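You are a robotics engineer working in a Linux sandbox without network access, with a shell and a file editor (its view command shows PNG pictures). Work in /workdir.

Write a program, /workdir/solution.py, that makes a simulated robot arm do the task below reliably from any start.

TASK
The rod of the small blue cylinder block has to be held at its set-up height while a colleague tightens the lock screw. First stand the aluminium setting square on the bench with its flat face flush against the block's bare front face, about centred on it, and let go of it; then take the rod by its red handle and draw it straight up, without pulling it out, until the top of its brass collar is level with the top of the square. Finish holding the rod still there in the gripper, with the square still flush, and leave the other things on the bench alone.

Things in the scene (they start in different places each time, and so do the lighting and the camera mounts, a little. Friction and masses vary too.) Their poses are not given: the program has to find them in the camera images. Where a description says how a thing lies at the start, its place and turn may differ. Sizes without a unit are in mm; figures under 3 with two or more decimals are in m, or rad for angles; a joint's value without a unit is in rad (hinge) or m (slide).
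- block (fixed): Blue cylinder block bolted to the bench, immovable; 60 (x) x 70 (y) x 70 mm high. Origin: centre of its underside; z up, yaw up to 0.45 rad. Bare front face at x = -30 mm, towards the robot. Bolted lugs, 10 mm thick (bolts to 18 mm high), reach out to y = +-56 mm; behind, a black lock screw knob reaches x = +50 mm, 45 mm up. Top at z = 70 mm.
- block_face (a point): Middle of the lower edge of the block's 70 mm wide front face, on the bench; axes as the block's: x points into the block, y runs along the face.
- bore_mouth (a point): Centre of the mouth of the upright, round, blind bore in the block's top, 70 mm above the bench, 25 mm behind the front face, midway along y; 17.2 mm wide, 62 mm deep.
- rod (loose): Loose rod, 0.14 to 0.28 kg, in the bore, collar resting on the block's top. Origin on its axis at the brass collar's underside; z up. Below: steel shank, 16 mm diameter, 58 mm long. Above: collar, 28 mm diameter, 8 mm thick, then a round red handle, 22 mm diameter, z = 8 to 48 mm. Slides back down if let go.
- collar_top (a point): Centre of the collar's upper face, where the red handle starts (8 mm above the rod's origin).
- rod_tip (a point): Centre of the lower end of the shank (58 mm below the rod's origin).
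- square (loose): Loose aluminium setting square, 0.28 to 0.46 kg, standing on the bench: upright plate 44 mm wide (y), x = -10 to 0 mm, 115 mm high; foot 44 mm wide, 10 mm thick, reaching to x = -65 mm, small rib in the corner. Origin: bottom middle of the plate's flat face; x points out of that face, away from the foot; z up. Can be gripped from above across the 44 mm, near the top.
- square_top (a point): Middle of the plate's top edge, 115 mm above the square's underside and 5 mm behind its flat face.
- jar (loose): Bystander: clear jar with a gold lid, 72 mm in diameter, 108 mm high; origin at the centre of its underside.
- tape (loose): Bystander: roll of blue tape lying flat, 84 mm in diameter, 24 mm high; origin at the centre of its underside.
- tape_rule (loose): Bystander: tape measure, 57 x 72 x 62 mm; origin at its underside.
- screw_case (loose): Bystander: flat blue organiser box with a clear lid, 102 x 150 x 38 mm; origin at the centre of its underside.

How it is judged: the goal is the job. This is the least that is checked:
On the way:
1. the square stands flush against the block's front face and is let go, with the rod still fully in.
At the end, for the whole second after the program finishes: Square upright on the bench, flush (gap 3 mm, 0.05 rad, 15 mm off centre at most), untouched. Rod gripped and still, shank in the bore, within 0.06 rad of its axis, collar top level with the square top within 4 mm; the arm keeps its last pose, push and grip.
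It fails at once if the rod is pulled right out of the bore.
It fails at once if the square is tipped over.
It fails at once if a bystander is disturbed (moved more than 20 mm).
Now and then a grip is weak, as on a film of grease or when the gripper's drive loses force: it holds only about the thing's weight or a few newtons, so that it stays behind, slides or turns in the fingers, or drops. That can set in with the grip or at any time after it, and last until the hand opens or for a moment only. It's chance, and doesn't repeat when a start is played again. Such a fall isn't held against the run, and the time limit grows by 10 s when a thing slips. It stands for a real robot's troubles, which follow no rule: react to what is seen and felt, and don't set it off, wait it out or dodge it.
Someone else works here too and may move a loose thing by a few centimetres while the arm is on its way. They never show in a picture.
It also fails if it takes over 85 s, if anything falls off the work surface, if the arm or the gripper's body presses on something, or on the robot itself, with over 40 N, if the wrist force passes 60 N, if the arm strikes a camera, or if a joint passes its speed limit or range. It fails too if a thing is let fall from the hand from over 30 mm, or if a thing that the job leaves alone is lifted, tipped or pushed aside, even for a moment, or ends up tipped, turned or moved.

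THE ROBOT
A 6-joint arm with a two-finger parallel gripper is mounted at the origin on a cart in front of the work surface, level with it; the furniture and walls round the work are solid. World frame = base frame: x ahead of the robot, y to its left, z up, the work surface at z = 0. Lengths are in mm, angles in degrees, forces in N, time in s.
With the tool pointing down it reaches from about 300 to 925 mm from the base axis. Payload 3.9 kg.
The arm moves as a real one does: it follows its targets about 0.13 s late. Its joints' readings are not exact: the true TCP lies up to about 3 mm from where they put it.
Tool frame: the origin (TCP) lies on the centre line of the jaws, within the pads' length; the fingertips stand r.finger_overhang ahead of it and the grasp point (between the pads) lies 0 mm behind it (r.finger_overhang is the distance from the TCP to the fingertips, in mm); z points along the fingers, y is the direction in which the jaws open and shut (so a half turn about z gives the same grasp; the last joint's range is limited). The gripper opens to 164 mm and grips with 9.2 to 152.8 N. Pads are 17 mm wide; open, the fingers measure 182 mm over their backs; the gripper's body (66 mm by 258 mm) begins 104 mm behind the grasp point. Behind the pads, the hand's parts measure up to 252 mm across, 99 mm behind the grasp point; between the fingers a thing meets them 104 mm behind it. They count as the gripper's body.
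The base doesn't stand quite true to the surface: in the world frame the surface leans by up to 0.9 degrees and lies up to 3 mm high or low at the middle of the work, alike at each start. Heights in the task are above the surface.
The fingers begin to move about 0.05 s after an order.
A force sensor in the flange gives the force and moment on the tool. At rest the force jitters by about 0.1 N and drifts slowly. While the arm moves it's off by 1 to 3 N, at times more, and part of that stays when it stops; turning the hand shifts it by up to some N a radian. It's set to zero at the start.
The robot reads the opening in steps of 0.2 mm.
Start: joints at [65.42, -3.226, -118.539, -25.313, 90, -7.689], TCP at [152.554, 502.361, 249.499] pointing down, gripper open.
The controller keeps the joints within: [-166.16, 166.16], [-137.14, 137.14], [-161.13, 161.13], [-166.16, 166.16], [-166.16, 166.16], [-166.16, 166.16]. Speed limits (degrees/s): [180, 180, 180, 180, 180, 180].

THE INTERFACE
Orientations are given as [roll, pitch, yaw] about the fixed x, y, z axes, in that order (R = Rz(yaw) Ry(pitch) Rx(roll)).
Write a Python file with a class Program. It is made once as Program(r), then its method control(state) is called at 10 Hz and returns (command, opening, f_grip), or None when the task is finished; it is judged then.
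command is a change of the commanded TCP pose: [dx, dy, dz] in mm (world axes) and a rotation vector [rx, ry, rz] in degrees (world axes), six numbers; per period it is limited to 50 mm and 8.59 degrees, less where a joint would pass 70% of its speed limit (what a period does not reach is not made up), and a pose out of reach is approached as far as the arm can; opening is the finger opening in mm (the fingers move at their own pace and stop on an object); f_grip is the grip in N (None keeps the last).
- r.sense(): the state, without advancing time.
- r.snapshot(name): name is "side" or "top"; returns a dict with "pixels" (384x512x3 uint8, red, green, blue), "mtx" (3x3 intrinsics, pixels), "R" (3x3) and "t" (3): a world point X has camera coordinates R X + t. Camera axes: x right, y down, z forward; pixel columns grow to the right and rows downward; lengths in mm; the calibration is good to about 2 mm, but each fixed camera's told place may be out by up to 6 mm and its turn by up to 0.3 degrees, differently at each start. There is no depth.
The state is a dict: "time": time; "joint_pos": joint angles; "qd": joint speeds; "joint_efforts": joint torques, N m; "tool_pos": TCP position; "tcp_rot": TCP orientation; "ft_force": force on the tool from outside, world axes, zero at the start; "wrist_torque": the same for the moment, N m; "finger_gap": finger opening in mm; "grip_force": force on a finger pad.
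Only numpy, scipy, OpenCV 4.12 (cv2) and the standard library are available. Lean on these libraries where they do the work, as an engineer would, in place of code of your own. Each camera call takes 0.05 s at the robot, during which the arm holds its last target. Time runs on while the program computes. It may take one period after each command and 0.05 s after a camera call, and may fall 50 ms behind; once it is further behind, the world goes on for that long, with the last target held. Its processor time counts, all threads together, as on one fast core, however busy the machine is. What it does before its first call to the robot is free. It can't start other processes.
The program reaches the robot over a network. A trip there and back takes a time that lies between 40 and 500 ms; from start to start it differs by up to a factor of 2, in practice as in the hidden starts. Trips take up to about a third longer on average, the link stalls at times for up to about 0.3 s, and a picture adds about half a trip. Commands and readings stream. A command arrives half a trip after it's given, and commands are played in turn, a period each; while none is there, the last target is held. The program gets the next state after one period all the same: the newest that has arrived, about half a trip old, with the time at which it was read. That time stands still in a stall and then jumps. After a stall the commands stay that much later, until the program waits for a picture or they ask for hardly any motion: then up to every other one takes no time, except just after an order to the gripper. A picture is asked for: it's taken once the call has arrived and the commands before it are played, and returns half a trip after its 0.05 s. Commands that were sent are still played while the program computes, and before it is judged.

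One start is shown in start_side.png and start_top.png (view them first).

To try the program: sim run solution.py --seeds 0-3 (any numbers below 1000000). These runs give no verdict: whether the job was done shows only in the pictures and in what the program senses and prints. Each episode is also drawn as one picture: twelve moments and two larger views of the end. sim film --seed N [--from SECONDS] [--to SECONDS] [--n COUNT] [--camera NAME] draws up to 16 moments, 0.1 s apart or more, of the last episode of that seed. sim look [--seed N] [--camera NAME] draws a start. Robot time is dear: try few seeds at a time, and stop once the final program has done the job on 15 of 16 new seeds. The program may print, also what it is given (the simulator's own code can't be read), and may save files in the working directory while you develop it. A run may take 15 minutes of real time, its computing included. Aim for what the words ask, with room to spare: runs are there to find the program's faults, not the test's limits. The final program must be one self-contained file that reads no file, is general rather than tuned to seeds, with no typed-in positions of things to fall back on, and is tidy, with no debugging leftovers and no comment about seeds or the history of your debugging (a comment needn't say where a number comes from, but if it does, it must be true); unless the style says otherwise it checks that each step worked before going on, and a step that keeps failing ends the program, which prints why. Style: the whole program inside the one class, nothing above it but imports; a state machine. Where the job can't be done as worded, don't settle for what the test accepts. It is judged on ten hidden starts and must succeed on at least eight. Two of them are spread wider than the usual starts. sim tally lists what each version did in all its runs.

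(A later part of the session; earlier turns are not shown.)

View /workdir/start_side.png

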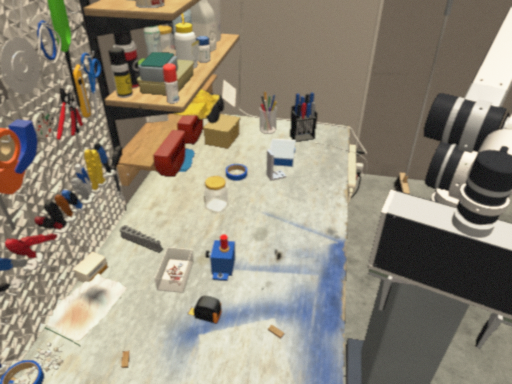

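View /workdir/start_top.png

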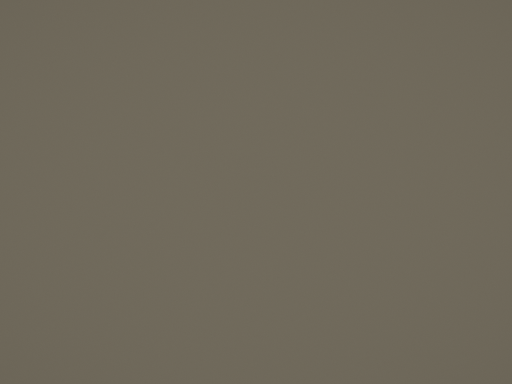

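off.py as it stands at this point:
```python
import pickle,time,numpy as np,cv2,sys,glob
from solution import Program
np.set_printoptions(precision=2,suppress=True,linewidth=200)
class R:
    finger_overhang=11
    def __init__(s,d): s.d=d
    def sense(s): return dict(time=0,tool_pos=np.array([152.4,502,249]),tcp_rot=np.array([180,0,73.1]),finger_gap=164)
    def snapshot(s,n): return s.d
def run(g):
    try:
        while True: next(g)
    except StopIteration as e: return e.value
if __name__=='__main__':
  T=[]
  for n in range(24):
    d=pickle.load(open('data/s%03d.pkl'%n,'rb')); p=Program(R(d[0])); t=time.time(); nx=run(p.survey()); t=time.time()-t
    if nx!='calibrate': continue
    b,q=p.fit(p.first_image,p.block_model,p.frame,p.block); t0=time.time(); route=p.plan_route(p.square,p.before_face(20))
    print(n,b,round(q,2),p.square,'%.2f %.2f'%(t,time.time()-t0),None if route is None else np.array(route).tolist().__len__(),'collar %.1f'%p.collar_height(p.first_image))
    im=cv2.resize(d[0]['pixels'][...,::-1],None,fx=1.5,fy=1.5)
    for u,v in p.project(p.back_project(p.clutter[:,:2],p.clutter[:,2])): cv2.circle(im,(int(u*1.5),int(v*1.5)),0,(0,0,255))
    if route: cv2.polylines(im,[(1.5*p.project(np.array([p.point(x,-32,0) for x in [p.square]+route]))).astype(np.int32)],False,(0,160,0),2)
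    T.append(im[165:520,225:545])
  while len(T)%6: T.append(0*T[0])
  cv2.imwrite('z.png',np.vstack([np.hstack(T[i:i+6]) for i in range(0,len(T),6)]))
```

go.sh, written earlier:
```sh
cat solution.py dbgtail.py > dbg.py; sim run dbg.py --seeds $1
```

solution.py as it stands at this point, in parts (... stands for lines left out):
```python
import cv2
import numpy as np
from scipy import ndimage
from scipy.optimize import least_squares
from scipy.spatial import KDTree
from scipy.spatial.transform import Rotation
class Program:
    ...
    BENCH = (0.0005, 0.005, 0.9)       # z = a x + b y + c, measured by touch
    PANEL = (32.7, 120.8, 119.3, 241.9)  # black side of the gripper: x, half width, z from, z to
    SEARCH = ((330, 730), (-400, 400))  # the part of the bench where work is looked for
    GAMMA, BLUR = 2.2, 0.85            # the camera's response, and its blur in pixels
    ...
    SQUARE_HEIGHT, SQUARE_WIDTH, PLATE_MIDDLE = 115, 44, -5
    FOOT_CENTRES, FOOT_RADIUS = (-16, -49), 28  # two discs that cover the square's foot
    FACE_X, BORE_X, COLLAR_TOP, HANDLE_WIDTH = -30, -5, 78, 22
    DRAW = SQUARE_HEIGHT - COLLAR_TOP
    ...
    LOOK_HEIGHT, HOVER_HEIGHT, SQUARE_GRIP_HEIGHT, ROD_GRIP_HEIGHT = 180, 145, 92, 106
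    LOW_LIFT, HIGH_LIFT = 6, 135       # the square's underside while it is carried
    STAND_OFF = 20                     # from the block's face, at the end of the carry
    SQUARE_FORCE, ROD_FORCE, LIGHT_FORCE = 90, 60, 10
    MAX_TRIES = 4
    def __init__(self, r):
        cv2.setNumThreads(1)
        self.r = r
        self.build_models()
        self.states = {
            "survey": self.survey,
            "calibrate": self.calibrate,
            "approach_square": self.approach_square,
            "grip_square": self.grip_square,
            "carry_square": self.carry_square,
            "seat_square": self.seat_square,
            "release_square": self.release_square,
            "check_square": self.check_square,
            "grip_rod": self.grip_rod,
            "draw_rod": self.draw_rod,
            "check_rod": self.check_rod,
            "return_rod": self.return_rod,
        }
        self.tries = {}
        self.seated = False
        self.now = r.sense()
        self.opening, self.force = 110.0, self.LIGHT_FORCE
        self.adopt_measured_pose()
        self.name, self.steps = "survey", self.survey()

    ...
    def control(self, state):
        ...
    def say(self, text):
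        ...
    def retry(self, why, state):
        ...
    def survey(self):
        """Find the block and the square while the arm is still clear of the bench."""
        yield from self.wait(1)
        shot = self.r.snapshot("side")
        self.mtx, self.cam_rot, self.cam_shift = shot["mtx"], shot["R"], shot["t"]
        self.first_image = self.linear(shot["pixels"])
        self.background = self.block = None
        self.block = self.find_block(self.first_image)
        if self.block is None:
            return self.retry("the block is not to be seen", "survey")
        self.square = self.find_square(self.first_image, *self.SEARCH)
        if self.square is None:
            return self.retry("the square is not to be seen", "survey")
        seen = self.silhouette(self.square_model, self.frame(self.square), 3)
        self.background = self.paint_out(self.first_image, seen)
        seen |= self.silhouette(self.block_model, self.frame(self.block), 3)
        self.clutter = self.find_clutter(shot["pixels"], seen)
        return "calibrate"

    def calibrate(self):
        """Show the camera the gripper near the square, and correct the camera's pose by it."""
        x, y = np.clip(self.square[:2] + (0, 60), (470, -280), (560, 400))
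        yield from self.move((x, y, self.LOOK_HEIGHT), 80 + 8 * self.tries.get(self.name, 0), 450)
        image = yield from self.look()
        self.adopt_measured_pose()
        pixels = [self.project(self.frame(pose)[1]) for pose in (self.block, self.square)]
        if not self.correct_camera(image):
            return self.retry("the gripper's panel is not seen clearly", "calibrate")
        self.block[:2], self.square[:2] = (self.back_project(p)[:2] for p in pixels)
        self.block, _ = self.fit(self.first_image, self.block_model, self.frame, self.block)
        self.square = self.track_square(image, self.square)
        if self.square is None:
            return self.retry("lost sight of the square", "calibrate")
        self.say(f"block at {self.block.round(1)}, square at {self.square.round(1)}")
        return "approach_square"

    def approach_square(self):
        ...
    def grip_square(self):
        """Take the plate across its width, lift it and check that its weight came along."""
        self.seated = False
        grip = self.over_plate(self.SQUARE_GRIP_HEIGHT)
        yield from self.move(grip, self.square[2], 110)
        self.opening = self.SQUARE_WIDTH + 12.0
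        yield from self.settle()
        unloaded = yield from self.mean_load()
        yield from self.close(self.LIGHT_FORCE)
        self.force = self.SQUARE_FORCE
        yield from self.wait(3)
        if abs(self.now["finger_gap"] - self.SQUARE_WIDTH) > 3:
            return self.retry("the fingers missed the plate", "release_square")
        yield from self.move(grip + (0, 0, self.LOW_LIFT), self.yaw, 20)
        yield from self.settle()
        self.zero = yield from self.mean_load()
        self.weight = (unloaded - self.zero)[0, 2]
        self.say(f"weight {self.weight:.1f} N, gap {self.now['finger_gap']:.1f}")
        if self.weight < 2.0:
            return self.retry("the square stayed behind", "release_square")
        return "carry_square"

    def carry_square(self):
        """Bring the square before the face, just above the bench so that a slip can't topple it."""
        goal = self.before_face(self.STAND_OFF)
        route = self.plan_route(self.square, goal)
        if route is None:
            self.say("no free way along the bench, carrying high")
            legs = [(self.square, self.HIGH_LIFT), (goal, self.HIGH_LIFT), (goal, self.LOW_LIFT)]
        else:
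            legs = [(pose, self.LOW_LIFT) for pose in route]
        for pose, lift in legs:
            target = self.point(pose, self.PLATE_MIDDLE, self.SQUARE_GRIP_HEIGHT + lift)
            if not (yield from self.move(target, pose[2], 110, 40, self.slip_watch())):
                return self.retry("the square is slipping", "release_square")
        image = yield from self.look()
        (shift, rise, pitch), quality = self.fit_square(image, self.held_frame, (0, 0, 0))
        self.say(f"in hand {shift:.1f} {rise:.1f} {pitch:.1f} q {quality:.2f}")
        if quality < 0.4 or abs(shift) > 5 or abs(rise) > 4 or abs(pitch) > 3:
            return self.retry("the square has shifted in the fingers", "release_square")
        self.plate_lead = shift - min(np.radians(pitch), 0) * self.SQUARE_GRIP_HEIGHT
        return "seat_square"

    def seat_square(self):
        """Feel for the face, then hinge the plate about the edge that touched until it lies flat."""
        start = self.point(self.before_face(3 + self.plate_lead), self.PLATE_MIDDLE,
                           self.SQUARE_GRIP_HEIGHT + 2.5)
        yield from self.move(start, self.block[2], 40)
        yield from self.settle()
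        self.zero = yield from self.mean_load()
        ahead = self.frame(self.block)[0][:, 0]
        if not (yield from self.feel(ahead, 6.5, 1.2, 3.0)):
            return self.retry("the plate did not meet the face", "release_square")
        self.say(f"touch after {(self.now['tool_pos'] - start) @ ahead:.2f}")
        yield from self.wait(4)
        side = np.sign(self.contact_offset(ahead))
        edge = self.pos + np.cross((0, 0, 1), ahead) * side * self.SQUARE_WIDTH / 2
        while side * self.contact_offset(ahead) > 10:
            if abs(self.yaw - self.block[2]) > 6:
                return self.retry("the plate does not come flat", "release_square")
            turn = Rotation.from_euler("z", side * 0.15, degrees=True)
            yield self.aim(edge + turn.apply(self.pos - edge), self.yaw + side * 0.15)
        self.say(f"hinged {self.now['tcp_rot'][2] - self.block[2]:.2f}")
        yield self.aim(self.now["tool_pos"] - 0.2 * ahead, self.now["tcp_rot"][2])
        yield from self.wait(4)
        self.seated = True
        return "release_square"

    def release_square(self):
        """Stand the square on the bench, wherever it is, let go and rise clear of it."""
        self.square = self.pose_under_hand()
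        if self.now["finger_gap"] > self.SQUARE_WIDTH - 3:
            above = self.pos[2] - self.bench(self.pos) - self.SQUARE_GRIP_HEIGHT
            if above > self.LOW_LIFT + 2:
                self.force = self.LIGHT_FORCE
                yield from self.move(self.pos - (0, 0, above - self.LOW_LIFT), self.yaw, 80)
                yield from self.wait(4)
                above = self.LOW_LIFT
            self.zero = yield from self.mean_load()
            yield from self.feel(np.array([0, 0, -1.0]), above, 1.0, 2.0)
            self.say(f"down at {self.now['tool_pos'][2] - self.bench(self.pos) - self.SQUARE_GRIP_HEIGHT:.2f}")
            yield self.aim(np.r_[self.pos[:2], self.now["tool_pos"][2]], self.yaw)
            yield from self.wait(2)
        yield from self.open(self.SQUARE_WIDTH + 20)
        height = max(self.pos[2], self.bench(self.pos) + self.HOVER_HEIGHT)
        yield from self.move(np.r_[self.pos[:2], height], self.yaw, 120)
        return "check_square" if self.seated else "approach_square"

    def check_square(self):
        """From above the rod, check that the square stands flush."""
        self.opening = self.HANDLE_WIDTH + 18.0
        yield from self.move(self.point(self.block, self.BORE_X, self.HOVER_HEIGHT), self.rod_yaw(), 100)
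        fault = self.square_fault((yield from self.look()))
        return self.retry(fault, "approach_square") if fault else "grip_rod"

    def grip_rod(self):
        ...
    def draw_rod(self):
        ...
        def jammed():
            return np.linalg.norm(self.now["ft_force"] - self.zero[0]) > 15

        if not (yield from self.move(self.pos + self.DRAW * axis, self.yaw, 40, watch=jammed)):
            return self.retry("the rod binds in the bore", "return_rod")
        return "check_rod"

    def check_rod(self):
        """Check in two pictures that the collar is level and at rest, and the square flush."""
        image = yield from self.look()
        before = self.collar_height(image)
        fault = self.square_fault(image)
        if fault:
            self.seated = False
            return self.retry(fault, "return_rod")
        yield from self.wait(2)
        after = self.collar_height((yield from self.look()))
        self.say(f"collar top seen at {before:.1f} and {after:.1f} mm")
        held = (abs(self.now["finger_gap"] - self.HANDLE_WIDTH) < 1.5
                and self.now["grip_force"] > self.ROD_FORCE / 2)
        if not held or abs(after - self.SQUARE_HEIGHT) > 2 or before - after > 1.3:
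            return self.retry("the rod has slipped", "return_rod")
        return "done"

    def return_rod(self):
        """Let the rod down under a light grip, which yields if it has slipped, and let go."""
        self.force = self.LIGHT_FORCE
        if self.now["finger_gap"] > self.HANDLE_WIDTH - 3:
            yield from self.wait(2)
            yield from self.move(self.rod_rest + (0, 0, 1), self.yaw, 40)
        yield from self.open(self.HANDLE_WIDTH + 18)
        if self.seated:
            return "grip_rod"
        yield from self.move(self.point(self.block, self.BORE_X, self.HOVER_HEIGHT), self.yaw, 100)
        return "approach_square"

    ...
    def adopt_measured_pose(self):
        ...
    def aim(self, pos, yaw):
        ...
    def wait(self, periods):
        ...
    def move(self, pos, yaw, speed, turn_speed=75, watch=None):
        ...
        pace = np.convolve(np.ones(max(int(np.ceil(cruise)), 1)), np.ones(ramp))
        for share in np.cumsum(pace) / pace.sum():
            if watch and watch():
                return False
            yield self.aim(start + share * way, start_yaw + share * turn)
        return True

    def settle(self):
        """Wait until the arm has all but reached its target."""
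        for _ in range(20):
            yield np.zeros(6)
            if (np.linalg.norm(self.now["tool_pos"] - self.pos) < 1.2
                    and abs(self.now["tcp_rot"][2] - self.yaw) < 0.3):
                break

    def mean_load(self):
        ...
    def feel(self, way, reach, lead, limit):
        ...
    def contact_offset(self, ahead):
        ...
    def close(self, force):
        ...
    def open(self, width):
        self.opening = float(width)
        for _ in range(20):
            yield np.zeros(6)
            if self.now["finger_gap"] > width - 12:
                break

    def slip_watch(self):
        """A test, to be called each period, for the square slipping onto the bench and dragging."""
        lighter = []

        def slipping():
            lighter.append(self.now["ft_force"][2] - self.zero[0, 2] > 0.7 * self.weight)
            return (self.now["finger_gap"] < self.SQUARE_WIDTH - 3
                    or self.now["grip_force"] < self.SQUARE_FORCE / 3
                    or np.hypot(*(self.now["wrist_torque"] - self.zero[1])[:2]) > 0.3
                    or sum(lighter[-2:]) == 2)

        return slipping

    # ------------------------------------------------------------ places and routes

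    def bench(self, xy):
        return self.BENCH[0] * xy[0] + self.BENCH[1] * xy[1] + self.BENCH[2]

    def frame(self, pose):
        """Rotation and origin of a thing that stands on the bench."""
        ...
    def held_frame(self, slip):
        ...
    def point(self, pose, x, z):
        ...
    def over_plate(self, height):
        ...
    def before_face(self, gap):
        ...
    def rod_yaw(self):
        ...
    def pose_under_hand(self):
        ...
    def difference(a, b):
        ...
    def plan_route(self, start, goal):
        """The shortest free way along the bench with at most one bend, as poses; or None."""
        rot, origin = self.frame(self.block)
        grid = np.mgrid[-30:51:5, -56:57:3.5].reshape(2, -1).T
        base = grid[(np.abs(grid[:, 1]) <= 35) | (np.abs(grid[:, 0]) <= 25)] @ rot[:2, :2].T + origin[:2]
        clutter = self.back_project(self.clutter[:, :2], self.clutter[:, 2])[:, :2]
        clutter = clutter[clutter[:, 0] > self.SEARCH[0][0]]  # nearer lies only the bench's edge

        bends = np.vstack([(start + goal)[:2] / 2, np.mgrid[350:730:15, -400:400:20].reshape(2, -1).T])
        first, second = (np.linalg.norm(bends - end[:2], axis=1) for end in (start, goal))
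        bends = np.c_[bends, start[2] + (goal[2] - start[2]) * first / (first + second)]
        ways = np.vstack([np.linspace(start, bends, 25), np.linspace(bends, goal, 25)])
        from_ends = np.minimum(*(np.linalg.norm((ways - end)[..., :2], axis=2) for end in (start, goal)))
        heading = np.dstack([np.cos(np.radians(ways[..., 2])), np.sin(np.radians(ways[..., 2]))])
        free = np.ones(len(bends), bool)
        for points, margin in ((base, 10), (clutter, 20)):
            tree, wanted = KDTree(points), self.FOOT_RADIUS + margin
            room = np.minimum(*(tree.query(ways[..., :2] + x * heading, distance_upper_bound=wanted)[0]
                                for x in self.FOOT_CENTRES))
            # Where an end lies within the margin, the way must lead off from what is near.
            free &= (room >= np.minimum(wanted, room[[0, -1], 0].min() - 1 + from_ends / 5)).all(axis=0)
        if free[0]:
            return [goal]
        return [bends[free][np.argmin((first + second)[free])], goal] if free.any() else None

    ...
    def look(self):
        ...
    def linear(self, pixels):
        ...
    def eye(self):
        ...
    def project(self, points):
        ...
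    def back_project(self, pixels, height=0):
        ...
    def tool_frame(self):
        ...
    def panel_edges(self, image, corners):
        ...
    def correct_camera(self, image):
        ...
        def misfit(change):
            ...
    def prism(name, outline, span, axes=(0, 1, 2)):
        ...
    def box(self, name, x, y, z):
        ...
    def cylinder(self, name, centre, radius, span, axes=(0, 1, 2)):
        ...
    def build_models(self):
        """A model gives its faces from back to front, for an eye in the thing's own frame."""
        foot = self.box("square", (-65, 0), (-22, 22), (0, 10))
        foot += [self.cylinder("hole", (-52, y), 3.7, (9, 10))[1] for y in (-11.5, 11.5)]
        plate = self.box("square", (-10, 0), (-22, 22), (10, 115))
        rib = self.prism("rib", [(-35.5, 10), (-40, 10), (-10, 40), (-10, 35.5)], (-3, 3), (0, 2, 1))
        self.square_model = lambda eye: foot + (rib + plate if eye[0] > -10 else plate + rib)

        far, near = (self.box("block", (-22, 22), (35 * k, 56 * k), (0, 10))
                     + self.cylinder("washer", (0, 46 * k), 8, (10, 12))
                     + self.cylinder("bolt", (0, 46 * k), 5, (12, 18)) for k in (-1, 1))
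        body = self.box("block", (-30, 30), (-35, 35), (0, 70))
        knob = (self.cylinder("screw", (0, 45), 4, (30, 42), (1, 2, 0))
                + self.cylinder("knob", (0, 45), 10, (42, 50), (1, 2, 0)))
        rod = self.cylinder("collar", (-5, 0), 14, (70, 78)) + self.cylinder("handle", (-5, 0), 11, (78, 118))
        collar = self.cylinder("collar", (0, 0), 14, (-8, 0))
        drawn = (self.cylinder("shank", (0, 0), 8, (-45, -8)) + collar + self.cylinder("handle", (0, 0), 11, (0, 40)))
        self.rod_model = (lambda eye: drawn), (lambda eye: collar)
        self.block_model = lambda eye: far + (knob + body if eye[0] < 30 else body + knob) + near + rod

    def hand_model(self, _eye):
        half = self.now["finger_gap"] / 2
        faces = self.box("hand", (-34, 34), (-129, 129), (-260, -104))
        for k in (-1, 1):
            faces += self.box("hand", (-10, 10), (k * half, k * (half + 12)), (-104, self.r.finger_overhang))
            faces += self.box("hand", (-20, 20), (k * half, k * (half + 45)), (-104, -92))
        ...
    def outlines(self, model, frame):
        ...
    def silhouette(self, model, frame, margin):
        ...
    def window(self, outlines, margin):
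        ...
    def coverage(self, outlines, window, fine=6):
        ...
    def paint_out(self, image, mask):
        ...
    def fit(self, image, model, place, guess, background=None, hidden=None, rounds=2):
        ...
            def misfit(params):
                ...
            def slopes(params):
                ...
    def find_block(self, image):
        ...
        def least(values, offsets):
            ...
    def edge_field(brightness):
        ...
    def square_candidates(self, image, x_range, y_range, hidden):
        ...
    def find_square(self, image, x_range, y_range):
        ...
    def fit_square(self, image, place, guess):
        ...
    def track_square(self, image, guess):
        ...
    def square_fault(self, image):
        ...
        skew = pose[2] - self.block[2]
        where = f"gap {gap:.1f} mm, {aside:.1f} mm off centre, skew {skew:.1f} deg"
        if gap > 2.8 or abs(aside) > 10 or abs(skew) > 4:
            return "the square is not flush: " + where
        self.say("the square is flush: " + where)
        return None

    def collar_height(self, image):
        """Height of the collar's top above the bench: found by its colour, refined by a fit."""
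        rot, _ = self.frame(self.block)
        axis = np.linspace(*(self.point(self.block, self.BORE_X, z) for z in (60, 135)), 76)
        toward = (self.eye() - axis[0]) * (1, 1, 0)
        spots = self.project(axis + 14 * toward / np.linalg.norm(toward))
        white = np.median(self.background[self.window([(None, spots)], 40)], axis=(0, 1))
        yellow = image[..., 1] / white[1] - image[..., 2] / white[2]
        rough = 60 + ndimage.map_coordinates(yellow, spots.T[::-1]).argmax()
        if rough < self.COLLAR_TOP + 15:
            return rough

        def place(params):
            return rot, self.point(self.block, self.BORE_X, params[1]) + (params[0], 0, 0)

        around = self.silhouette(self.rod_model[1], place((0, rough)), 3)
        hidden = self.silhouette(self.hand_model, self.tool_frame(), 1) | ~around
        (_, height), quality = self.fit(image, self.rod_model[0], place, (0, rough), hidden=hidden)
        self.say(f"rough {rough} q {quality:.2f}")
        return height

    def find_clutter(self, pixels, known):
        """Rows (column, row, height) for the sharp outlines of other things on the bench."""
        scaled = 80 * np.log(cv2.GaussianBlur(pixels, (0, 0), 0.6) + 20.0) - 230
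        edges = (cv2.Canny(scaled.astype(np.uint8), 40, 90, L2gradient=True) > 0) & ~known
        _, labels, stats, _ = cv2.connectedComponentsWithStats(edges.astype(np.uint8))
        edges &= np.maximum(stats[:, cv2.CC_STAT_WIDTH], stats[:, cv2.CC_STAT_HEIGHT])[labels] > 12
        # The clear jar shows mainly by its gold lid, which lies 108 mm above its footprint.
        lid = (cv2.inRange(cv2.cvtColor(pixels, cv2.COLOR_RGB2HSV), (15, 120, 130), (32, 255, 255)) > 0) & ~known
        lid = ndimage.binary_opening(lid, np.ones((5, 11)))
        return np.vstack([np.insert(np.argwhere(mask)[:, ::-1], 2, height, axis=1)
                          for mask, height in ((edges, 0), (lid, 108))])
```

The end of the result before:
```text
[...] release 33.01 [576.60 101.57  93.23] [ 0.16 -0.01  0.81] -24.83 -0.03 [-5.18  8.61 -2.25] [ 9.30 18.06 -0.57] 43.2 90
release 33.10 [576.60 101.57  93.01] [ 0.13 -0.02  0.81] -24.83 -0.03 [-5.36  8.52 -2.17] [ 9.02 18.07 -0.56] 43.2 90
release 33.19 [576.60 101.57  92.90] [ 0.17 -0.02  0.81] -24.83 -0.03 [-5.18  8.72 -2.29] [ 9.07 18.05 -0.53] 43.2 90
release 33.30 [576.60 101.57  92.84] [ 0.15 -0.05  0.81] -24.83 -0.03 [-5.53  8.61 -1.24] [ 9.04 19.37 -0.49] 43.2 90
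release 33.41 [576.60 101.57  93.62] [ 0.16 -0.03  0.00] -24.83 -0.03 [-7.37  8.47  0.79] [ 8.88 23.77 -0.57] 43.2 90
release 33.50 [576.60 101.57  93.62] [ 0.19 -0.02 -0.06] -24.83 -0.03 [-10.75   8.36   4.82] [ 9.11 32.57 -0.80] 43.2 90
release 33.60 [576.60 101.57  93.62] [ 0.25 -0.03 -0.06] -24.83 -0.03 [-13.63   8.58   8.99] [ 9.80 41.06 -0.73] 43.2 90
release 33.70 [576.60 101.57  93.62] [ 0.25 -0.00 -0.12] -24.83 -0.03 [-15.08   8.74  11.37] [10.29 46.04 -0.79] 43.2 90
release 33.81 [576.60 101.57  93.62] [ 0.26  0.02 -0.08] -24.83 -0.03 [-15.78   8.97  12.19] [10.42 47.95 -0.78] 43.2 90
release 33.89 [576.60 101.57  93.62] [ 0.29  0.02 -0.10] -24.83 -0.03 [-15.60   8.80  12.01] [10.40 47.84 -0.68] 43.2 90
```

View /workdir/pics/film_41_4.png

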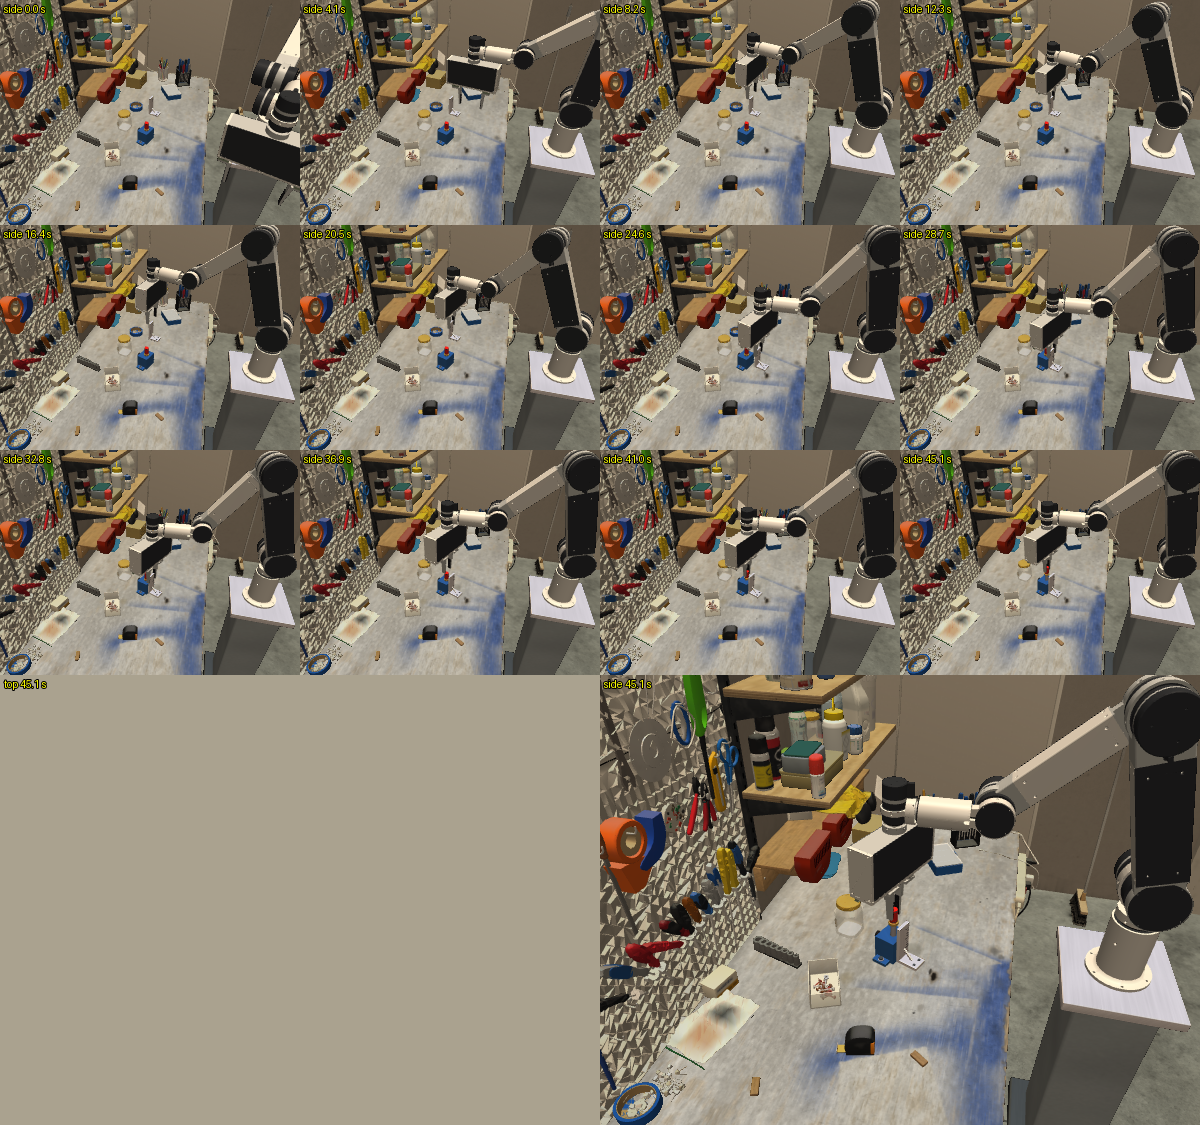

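```bash
cd /workdir; python3 - <<'E'
t=open('solution.py').read()
def rep(a,b):
    global t
    assert a in t,a
    t=t.replace(a,b)
rep("""        seen = self.silhouette(self.square_model, self.frame(self.square), 3)
        self.background = self.paint_out(self.first_image, seen)
        seen |= self.silhouette(self.block_model, self.frame(self.block), 3)
        self.clutter = self.find_clutter(shot["pixels"], seen)
""","""        self.square_mask = self.silhouette(self.square_model, self.frame(self.square), 3)
        self.background = self.paint_out(self.first_image, self.square_mask)
        block_mask = self.silhouette(self.block_model, self.frame(self.block), 3)
        self.clutter = self.find_clutter(shot["pixels"], self.square_mask | block_mask)
""")
rep("self.block_model, self.frame, self.block)\n        self.square = self.track_square(image, self.square)\n        if self.square is None:\n            return self.retry(\"lost sight of the square\", \"calibrate\")\n",
"self.block_model, self.frame, self.block, hidden=self.square_mask)\n        seen = self.track_square(image, self.square)\n        if seen is None:\n            return self.retry(\"lost sight of the square\", \"calibrate\")\n        self.square = seen\n")
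rep("""        self.force = self.SQUARE_FORCE
        yield from self.wait(3)
        if abs(self.now["finger_gap"] - self.SQUARE_WIDTH) > 3:
            return self.retry("the fingers missed the plate", "release_square")
""","""        self.force = self.SQUARE_FORCE
        yield from self.wait(3)
        if abs(self.now["finger_gap"] - self.SQUARE_WIDTH) > 3:
            return self.retry("the fingers missed the plate", "release_square")
""")
rep("""        if self.weight < 2.0:
            return self.retry("the square stayed behind", "release_square")""","""        if self.weight < 1.6 or not self.holding(self.SQUARE_WIDTH):
            return self.retry("the square did not come along", "release_square")""")
rep("""            if not (yield from self.move(target, pose[2], 110, 40, self.slip_watch())):
""","""            # Dragged face first, a slipping square would tip soonest: go slowest that way.
            way = target - self.pos
            face_first = max(way @ self.frame((0, 0, yaw))[0][:, 0] for yaw in (self.yaw, pose[2]))
            speed = min(85, 30 * np.linalg.norm(way) / max(face_first, 1))
            if not (yield from self.move(target, pose[2], speed, 30, self.slip_watch())):
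""")
rep("abs(rise) > 4","abs(rise) > 5")
rep("""self.now["tool_pos"] - 0.2 * ahead""","""self.now["tool_pos"] - 0.4 * ahead""")
a=t.index("    def release_square"); b=t.index("    def check_square")
t=t[:a]+'''    def release_square(self):
        """Stand the square on the bench, wherever it is, let go and rise clear of it."""
        if self.seated:
            self.zero = yield from self.mean_load()
            lift = self.pos[2] - self.bench(self.pos) - self.SQUARE_GRIP_HEIGHT
            yield from self.feel(np.array([0, 0, -1.0]), lift - 0.4, 1.0, 2.0)
            self.say(f"down at {self.now['tool_pos'][2] - self.bench(self.pos) - self.SQUARE_GRIP_HEIGHT:.2f}")
            yield self.aim(np.r_[self.pos[:2], self.now["tool_pos"][2]], self.yaw)
        elif self.now["finger_gap"] > self.SQUARE_WIDTH - 3:
            # It may have slid or turned; a light grip lets it settle flat without pressing hard.
            yield from self.move_to_height(self.SQUARE_GRIP_HEIGHT + self.LOW_LIFT, 80)
            self.force = self.LIGHT_FORCE
            yield from self.wait(2)
            yield from self.move_to_height(self.SQUARE_GRIP_HEIGHT + 0.5, 10)
        yield from self.wait(2)
        yield from self.open(self.SQUARE_WIDTH + 20)
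        self.square = self.pose_under_hand()
        yield from self.move_to_height(self.HOVER_HEIGHT, 120)
        return "check_square" if self.seated else "approach_square"

'''+t[b:]
rep("""            yield from self.move_to_height(self.SQUARE_GRIP_HEIGHT + self.LOW_LIFT, 80)
""","""            if self.height() > self.SQUARE_GRIP_HEIGHT + self.LOW_LIFT + 2:
                yield from self.move_to_height(self.SQUARE_GRIP_HEIGHT + self.LOW_LIFT, 80)
""")
rep("lift = self.pos[2] - self.bench(self.pos) - self.SQUARE_GRIP_HEIGHT","lift = self.height() - self.SQUARE_GRIP_HEIGHT")
rep("""    def settle(self):""","""    def height(self):
        return self.pos[2] - self.bench(self.pos)

    def move_to_height(self, height, speed):
        yield from self.move(self.pos + (0, 0, height - self.height()), self.yaw, speed)

    def settle(self):""")
rep("yield from self.move(self.point(self.block, self.BORE_X, self.HOVER_HEIGHT), self.yaw, 100)\n        return \"approach","yield from self.move_to_height(self.HOVER_HEIGHT, 100)\n        return \"approach")
a=t.index("    def slip_watch"); b=t.index("    # ------------------------------------------------------------ places")
t=t[:a]+'''    def holding(self, width):
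        """Whether the fingers are on something `width` wide, with a fair share of the ordered force."""
        return abs(self.now["finger_gap"] - width) < 3 and self.now["grip_force"] > self.force / 3

    def slip_watch(self):
        """A test, to be called each period, for the square slipping onto the bench and dragging."""
        signs = {}

        def slipping():
            lighter = self.now["ft_force"][2] - self.zero[0, 2] > max(0.7 * self.weight, 2.2)
            drag = np.hypot(*(self.now["wrist_torque"] - self.zero[1])[:2])
            signs[self.now["time"]] = lighter or drag > 0.25
            return not self.holding(self.SQUARE_WIDTH) or drag > 0.6 or sum(list(signs.values())[-2:]) == 2

        return slipping

'''+t[b:]
a=t.index("    def check_rod"); b=t.index("    def return_rod")
t=t[:a]+'''    def check_rod(self):
        """Check in two pictures that the square is still flush, and the collar level and at rest."""
        first = yield from self.look()
        fault = self.square_fault(first)
        if fault:
            self.seated = False
            return self.retry(fault, "return_rod")
        yield from self.wait(2)
        second = yield from self.look()
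        level, sinking = self.collar_height(second), self.brass_height(first) - self.brass_height(second)
        self.say(f"the collar's top is seen at {level:.1f} mm; {self.brass_height(second):.1f} {sinking:.2f}")
        if not self.holding(self.HANDLE_WIDTH) or not -2.3 < level - self.SQUARE_HEIGHT < 3.5 or sinking > 0.8:
            return self.retry("the rod has slipped", "return_rod")
        return "done"

'''+t[b:]
a=t.index("    def collar_height"); b=t.index("    def find_clutter")
t=t[:a]+'''    def brass_height(self, image):
        """Height of the brass band on the rod's near side: steady between pictures, but rough."""
        heights = np.arange(60, 135, 0.2)
        axis = np.linspace(*(self.point(self.block, self.BORE_X, z) for z in heights[[0, -1]]), len(heights))
        toward = (self.eye() - axis[0]) * (1, 1, 0)
        toward /= np.linalg.norm(toward)
        spots = self.project(axis + 14 * toward + np.linspace(-4, 4, 5)[:, None, None] * np.cross(toward, (0, 0, 1)))
        white = np.median(self.background[self.window([(None, spots[0])], 40)], axis=(0, 1))
        yellow = ndimage.map_coordinates(image[..., 1] / white[1] - image[..., 2] / white[2], spots.T[::-1]).mean(axis=1)
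        band = np.maximum(yellow - yellow.max() / 2, 0)
        return np.average(heights, weights=band) if band.any() else 0.0

    def collar_height(self, image):
        """Height of the collar's top above the bench, by a fit around the brass band."""
        rough = self.brass_height(image)
        if abs(rough - self.SQUARE_HEIGHT) > 10:
            return rough
        rot, _ = self.frame(self.block)

        def place(params):
            return rot, self.point(self.block, self.BORE_X, params[1]) + (params[0], 0, 0)

        around = self.silhouette(self.collar_model, place((0, rough)), 3)
        hidden = self.silhouette(self.hand_model, self.tool_frame(), 1) | ~around
        (_, height), _ = self.fit(image, self.rod_model, place, (0, rough), hidden=hidden)
        return height

'''+t[b:]
a=t.index("        collar = self.cylinder(\"collar\", (0, 0)"); b=t.index("        self.block_model = lambda")
t=t[:a]+t[b:]
rep("""+ near + rod
""","""+ near + rod

        shank = self.cylinder("shank", (0, 0), 8, (-45, -8))
        collar = self.cylinder("collar", (0, 0), 14, (-8, 0))
        handle = self.cylinder("handle", (0, 0), 11, (0, 40))
        self.collar_model = lambda eye: collar
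        self.rod_model = lambda eye: shank + collar + handle
""")
rep("np.mgrid[350:730:15, -400:400:20]","np.mgrid[335:730:15, -400:400:20]")
open('solution.py','w').write(t)
E
cat >> dbgtail.py <<'E'
    def open(self, w):
        if self.seated and self.name=='release_square':
            yield from self.wait(2)
            self.name='preopen'; self.r.snapshot('side'); self.name='release_square'
        yield from super().open(w)
E
cat > t8.py <<'E'
from off import *
d=pickle.load(open('data/s022.pkl','rb')); p=Program(R(d[0])); run(p.survey()); print(p.plan_route(p.square,p.before_face(20)))
c=p.back_project(p.clutter[:,:2],p.clutter[:,2]); print(c[(c[:,0]>300)&(c[:,0]<640)&(abs(c[:,1])<300)][::5])
for f in sorted(glob.glob('logs/*')+glob.glob('old/*')):
    log,sh,k=pickle.load(open(f,'rb')); L=[s for n,s,*_ in log if n=='carry_square']
    if not L: continue
    M=np.array([s['wrist_torque'][:2] for s in L]);F=np.array([s['ft_force'][2] for s in L]); M=np.hypot(*(M-M[0]).T);F-=F[0]
    print(f,np.sort(M)[-3:],np.minimum(M[1:],M[:-1]).max().round(2),np.sort(F)[-3:],np.minimum(F[1:],F[:-1]).max().round(2))
E
python3 t8.py
```

```text
  0.0 s survey: cands [[0.65, 0.82], [0.54, 0.76], [0.43, 0.38], [0.41, 0.49]]
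[array([ 335.  , -120.  ,    9.71]), array([ 368.92, -178.83,    7.48])]
[]
logs/374848.pkl [0.09 0.1  0.12] 0.09 [1.06 1.32 1.45] 0.94
logs/376609.pkl [0.14 0.18 0.24] 0.18 [0.51 0.59 0.93] 0.16
logs/377874.pkl [0.13 0.17 0.2 ] 0.17 [0.58 0.62 0.63] 0.55
logs/382786.pkl [0.1  0.1  0.11] 0.09 [0.68 0.75 1.02] 0.6
logs/392962.pkl [0.11 0.13 0.13] 0.1 [0.72 0.83 0.86] 0.59
logs/402908.pkl [0.09 0.1  0.1 ] 0.1 [0.45 0.47 0.52] 0.45
old/374848.pkl [0.07 0.07 0.1 ] 0.06 [1.21 1.21 1.22] 0.81
old/376609.pkl [0.12 0.14 0.16] 0.12 [0.9  0.94 1.39] 0.56
old/377874.pkl [0.12 0.12 0.15] 0.12 [0.64 0.74 0.86] 0.64
old/382786.pkl [0.09 0.1  0.1 ] 0.09 [0.52 0.57 0.59] 0.5
old/392820.pkl [0.09 0.1  0.12] 0.08 [1.1  1.46 1.67] 1.07
old/397897.pkl [0.08 0.09 0.1 ] 0.09 [0.89 1.01 1.24] 0.82
old/404773.pkl [0.24 0.24 0.27] 0.24 [0.6  0.81 0.82] 0.48
```

```bash
cd /workdir; sed -i 's/drag > 0.25/drag > 0.3/' solution.py; mv logs/* old/; sh go.sh 10-17 | grep -v -e cands -e printed -e drawn -e track
cat > t9.py <<'E'
from off import *
for f in sorted(glob.glob('logs/*')):
    log,sh,k=pickle.load(open(f,'rb'))
    A=[x for x in sh if x[0]=='preopen']; B=[x for x in sh if x[0]=='check_square']
    if not A or not B: continue
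    p=Program(R(sh[0][2])); p.say=lambda t:0; run(p.survey()); p.__dict__.update(k)
    hid=0
    for x in (A[-1],B[-1]): p.now=x[1]; hid=hid|p.silhouette(p.hand_model,p.tool_frame(),2)
    rot,o=p.frame(p.block)
    if (p.eye()-o)@rot[:,0]>-30: hid=hid|p.silhouette(p.block_model,(rot,o),1)
    g=p.before_face(0); out=[]
    for x in (A[-1],B[-1]):
        q,_=p.fit(p.linear(x[2]['pixels']),p.square_model,p.frame,g,p.background,hid>0,3); out.append(np.r_[((g-q)[:2]@rot[:2,:2]),q[2]-g[2]])
    print(f,p.block,out[0],out[1],out[1]-out[0],A[-1][1]['ft_force'])
E
python3 t9.py
```

```text
seed 10: ran (38.71 s, 1.54 s of it while the program computed)
  peaks (forces smoothed over 0.04 s; joint_speed as a share of its limit): {'wrist_N': 9.31, 'joint_speed': 0.42}
      5.4 s calibrate: camera [-0.15 -0.02 -0.25 -0.46  3.8  -2.5 ]
      5.4 s calibrate: block at [556.7  95.5 -18.6], square at [ 472.7 -289.9   -2.8]
    log 389834
     11.9 s grip_square: weight 3.6 N, gap 43.2
     18.8 s carry_square: in hand 1.2 1.0 1.1 q 0.73
     21.5 s seat_square: touch after 2.17
     25.6 s seat_square: hinged -4.81
     26.9 s release_square: down at 1.56
     30.9 s check_square: the square is flush: gap 0.8 mm, -0.8 mm off centre, skew 0.8 deg
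     33.6 s grip_rod: push -0.5 gap 21.7 off -0.06
     36.3 s check_rod: the square is flush: gap 0.7 mm, -0.5 mm off centre, skew 0.2 deg
     37.1 s check_rod: the collar's top is seen at 113.7 mm; 114.5 -0.30
     37.1 s done: done: the rod is held level with the square
    log 389834
seed 11: ran (38.09 s, 1.58 s of it while the program computed)
  peaks (forces smoothed over 0.04 s; joint_speed as a share of its limit): {'wrist_N': 8.76, 'joint_speed': 0.41}
      5.3 s calibrate: camera [ 0.02 -0.17 -0.31 -3.91 -2.32  2.09]
      5.3 s calibrate: block at [463.4 253.  -25.2], square at [ 469.2 -190.9  -30. ]
    log 380493
     12.1 s grip_square: weight 5.3 N, gap 43.2
     19.9 s carry_square: in hand 2.2 -1.0 -0.5 q 0.86
     23.1 s seat_square: touch after 3.24
     24.3 s seat_square: hinged -0.42
     26.1 s release_square: down at 0.95
     30.3 s check_square: the square is flush: gap 0.9 mm, -1.0 mm off centre, skew 0.9 deg
     32.9 s grip_rod: push -0.0 gap 21.7 off -0.17
     35.6 s check_rod: the square is flush: gap 0.9 mm, -1.0 mm off centre, skew 0.9 deg
     36.5 s check_rod: the collar's top is seen at 115.0 mm; 113.0 -0.07
     36.5 s done: done: the rod is held level with the square
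    log 380493
seed 12: ran (39.33 s, 1.28 s of it while the program computed)
  peaks (forces smoothed over 0.04 s; joint_speed as a share of its limit): {'wrist_N': 15.65, 'joint_speed': 0.38}
      4.7 s calibrate: camera [ 0.03 -0.05 -0.29 -1.19  1.52 -4.33]
      4.7 s calibrate: block at [ 534.5 -202.7  -17.2], square at [476.1 119.3 -23.7]
    log 398296
     11.9 s grip_square: weight 4.0 N, gap 43.2
     18.3 s carry_square: in hand -1.1 -2.5 -1.2 q 0.80
     22.5 s seat_square: touch after 4.20
     23.6 s seat_square: hinged 0.19
     26.3 s release_square: down at 0.08
     30.8 s check_square: the square is flush: gap 1.7 mm, -2.7 mm off centre, skew -0.1 deg
     33.6 s grip_rod: push -1.6 gap 21.7 off -0.31
     36.6 s check_rod: the square is flush: gap 1.7 mm, -2.8 mm off centre, skew 0.1 deg
     37.7 s check_rod: the collar's top is seen at 114.7 mm; 114.5 -0.39
     37.7 s done: done: the rod is held level with the square
    log 398296
seed 13: ran (35.89 s, 1.85 s of it while the program computed)
  peaks (forces smoothed over 0.04 s; joint_speed as a share of its limit): {'wrist_N': 10.92, 'joint_speed': 0.39}; upsets: ['square was moved 32 mm at 3.2 s']
      4.4 s calibrate: camera [ 0.01  0.08 -0.44  1.87 -1.27 -0.73]
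      4.4 s calibrate: block at [478.4 -93.3 -13.1], square at [503.7 150.5 -46.1]
    log 402848
     11.9 s grip_square: weight 5.5 N, gap 43.2
     17.4 s carry_square: in hand -0.2 -2.8 0.1 q 0.84
     20.7 s seat_square: touch after 3.61
     22.3 s seat_square: hinged 0.77
     24.6 s release_square: down at 0.14
     28.4 s check_square: the square is flush: gap 1.0 mm, -3.3 mm off centre, skew 1.0 deg
     30.8 s grip_rod: push -1.8 gap 21.7 off -0.67
     33.5 s check_rod: the square is flush: gap 1.0 mm, -3.4 mm off centre, skew 1.0 deg
     34.3 s check_rod: the collar's top is seen at 114.5 mm; 114.5 -0.41
     34.3 s done: done: the rod is held level with the square
    log 402848
seed 14: ran (33.07 s, 1.62 s of it while the program computed)
  peaks (forces smoothed over 0.04 s; joint_speed as a share of its limit): {'wrist_N': 10.42, 'joint_speed': 0.35}
      4.5 s calibrate: camera [ 0.   -0.09 -0.32 -1.65  1.47  1.08]
      4.5 s calibrate: block at [619.9 -92.7  18.4], square at [568.3 200.2  10.9]
    log 408072
     10.3 s grip_square: weight 4.1 N, gap 43.2
     15.9 s carry_square: in hand -2.0 -1.5 -0.3 q 0.86
     18.7 s seat_square: touch after 2.91
     20.3 s seat_square: hinged 1.19
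     22.4 s release_square: down at 0.01
     25.9 s check_square: the square is flush: gap -0.0 mm, -1.1 mm off centre, skew 0.8 deg
     28.3 s grip_rod: push 0.2 gap 21.7 off -0.12
     30.8 s check_rod: the square is flush: gap -0.0 mm, -1.2 mm off centre, skew 1.0 deg
     31.6 s check_rod: the collar's top is seen at 118.0 mm; 114.8 -0.11
     31.6 s done: done: the rod is held level with the square
    log 408072
seed 15: ran (48.02 s, 1.37 s of it while the program computed)
  peaks (forces smoothed over 0.04 s; joint_speed as a share of its limit): {'wrist_N': 11.64, 'joint_speed': 0.37}
      5.4 s calibrate: camera [-0.06  0.04 -0.21  1.22  5.08  0.52]
      5.4 s calibrate: block at [664.6 232.  -24.4], square at [ 618.6 -202.8    4.2]
    log 409731
     12.4 s grip_square: weight 3.5 N, gap 43.2
     20.3 s carry_square: in hand 0.6 0.4 -0.7 q 0.80
     23.7 s seat_square: touch after 3.31
     24.8 s seat_square: hinged 0.37
     28.4 s release_square: down at 0.14
     32.7 s check_square: the square is flush: gap 0.6 mm, -0.6 mm off centre, skew 1.6 deg
     35.3 s grip_rod: push 0.3 gap 21.7 off 0.01
     38.2 s check_rod: the square is flush: gap 0.6 mm, -0.8 mm off centre, skew 1.9 deg
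     39.2 s check_rod: the collar's top is seen at 80.0 mm; 80.0 0.11
     39.2 s check_rod: the rod has slipped
     42.6 s grip_rod: push -0.4 gap 21.7 off -0.09
     45.5 s check_rod: the square is flush: gap 0.5 mm, -0.7 mm off centre, skew 1.6 deg
     46.4 s check_rod: the collar's top is seen at 114.3 mm; 115.9 -0.31
     46.4 s done: done: the rod is held level with the square
    log 409731
seed 16: ran (39.58 s, 2.51 s of it while the program computed)
  peaks (forces smoothed over 0.04 s; joint_speed as a share of its limit): {'wrist_N': 12.98, 'joint_speed': 0.29}; upsets: ['square was moved 20 mm at 3.4 s']
      4.7 s calibrate: camera [ 0.11 -0.08 -0.16 -1.43 -0.11  0.45]
      4.7 s calibrate: block at [636.3 -95.1  -8.2], square at [504.2 270.7  51.9]
    log 409603
     10.2 s grip_square: weight 4.2 N, gap 43.2
     15.9 s carry_square: in hand -0.4 -2.2 -0.6 q 0.85
     19.2 s seat_square: touch after 4.42
     20.4 s seat_square: hinged 0.61
     22.5 s release_square: down at 0.03
     26.0 s check_square: the square is flush: gap 0.8 mm, -2.6 mm off centre, skew 0.5 deg
     28.4 s grip_rod: push -2.2 gap 21.7 off -0.15
     30.9 s check_rod: the square is flush: gap 0.8 mm, -2.6 mm off centre, skew 0.5 deg
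     31.7 s check_rod: the collar's top is seen at 78.5 mm; 78.5 0.08
     31.7 s check_rod: the rod has slipped
     34.6 s grip_rod: push -1.4 gap 21.7 off -0.36
     37.2 s check_rod: the square is flush: gap 1.0 mm, -2.8 mm off centre, skew 1.1 deg
     38.1 s check_rod: the collar's top is seen at 114.2 mm; 114.4 0.03
     38.1 s done: done: the rod is held level with the square
    log 409603
seed 17: ran (34.33 s, 1.45 s of it while the program computed)
  peaks (forces smoothed over 0.04 s; joint_speed as a share of its limit): {'wrist_N': 18.45, 'joint_speed': 0.38}
      5.0 s calibrate: camera [ 0.13  0.08 -0.19  2.52 -0.95 -1.81]
      5.0 s calibrate: block at [553.1 148.6  -7.3], square at [ 532.5 -124.1   13.4]
    log 385283
     11.1 s grip_square: weight 3.8 N, gap 43.2
     16.4 s carry_square: in hand -2.6 0.1 -1.2 q 0.85
     19.7 s seat_square: touch after 3.70
     21.1 s seat_square: hinged 0.95
     23.2 s release_square: down at 0.16
     26.9 s check_square: the square is flush: gap 0.7 mm, 0.5 mm off centre, skew 0.5 deg
     29.4 s grip_rod: push 0.9 gap 21.7 off 0.10
     32.0 s check_rod: the square is flush: gap 0.8 mm, 0.5 mm off centre, skew 0.5 deg
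     32.8 s check_rod: the collar's top is seen at 118.0 mm; 115.1 -0.09
     32.8 s done: done: the rod is held level with the square
    log 385283
8 run
logs/380493.pkl [463.38 253.01 -25.21] [ 0.5  -0.32  0.95] [ 0.72 -1.07  0.92] [ 0.23 -0.75 -0.03] [-2.32  2.45 -2.93]
logs/385283.pkl [553.08 148.57  -7.26] [0.47 0.18 0.97] [0.47 0.25 0.88] [-0.    0.08 -0.09] [-11.31  -2.01  11.73]
logs/389834.pkl [556.68  95.54 -18.59] [-0.05 -0.56  1.55] [ 0.56 -1.06  1.02] [ 0.61 -0.5  -0.53] [-3.17  3.97 -2.31]
logs/398296.pkl [ 534.49 -202.69  -17.24] [ 1.07 -3.64  1.88] [ 1.52 -2.82  0.  ] [ 0.45  0.82 -1.88] [-12.31   6.85   8.31]
logs/402848.pkl [478.36 -93.27 -13.09] [ 0.66 -3.62  1.43] [ 0.86 -3.45  1.25] [ 0.19  0.18 -0.18] [-5.09  4.55  4.26]
logs/408072.pkl [619.9  -92.69  18.4 ] [-0.17 -0.8   0.78] [-0.04 -0.75  0.55] [ 0.13  0.05 -0.23] [-10.34  -1.08   3.66]
logs/409603.pkl [636.3  -95.1   -8.25] [ 0.27 -2.   -0.15] [ 0.46 -2.1  -0.18] [ 0.19 -0.1  -0.04] [-16.89   4.84   5.11]
logs/409731.pkl [664.62 232.03 -24.37] [ 0.21 -0.53  1.83] [ 0.29 -0.47  1.57] [ 0.08  0.06 -0.26] [-10.08  -1.93   4.74]
```

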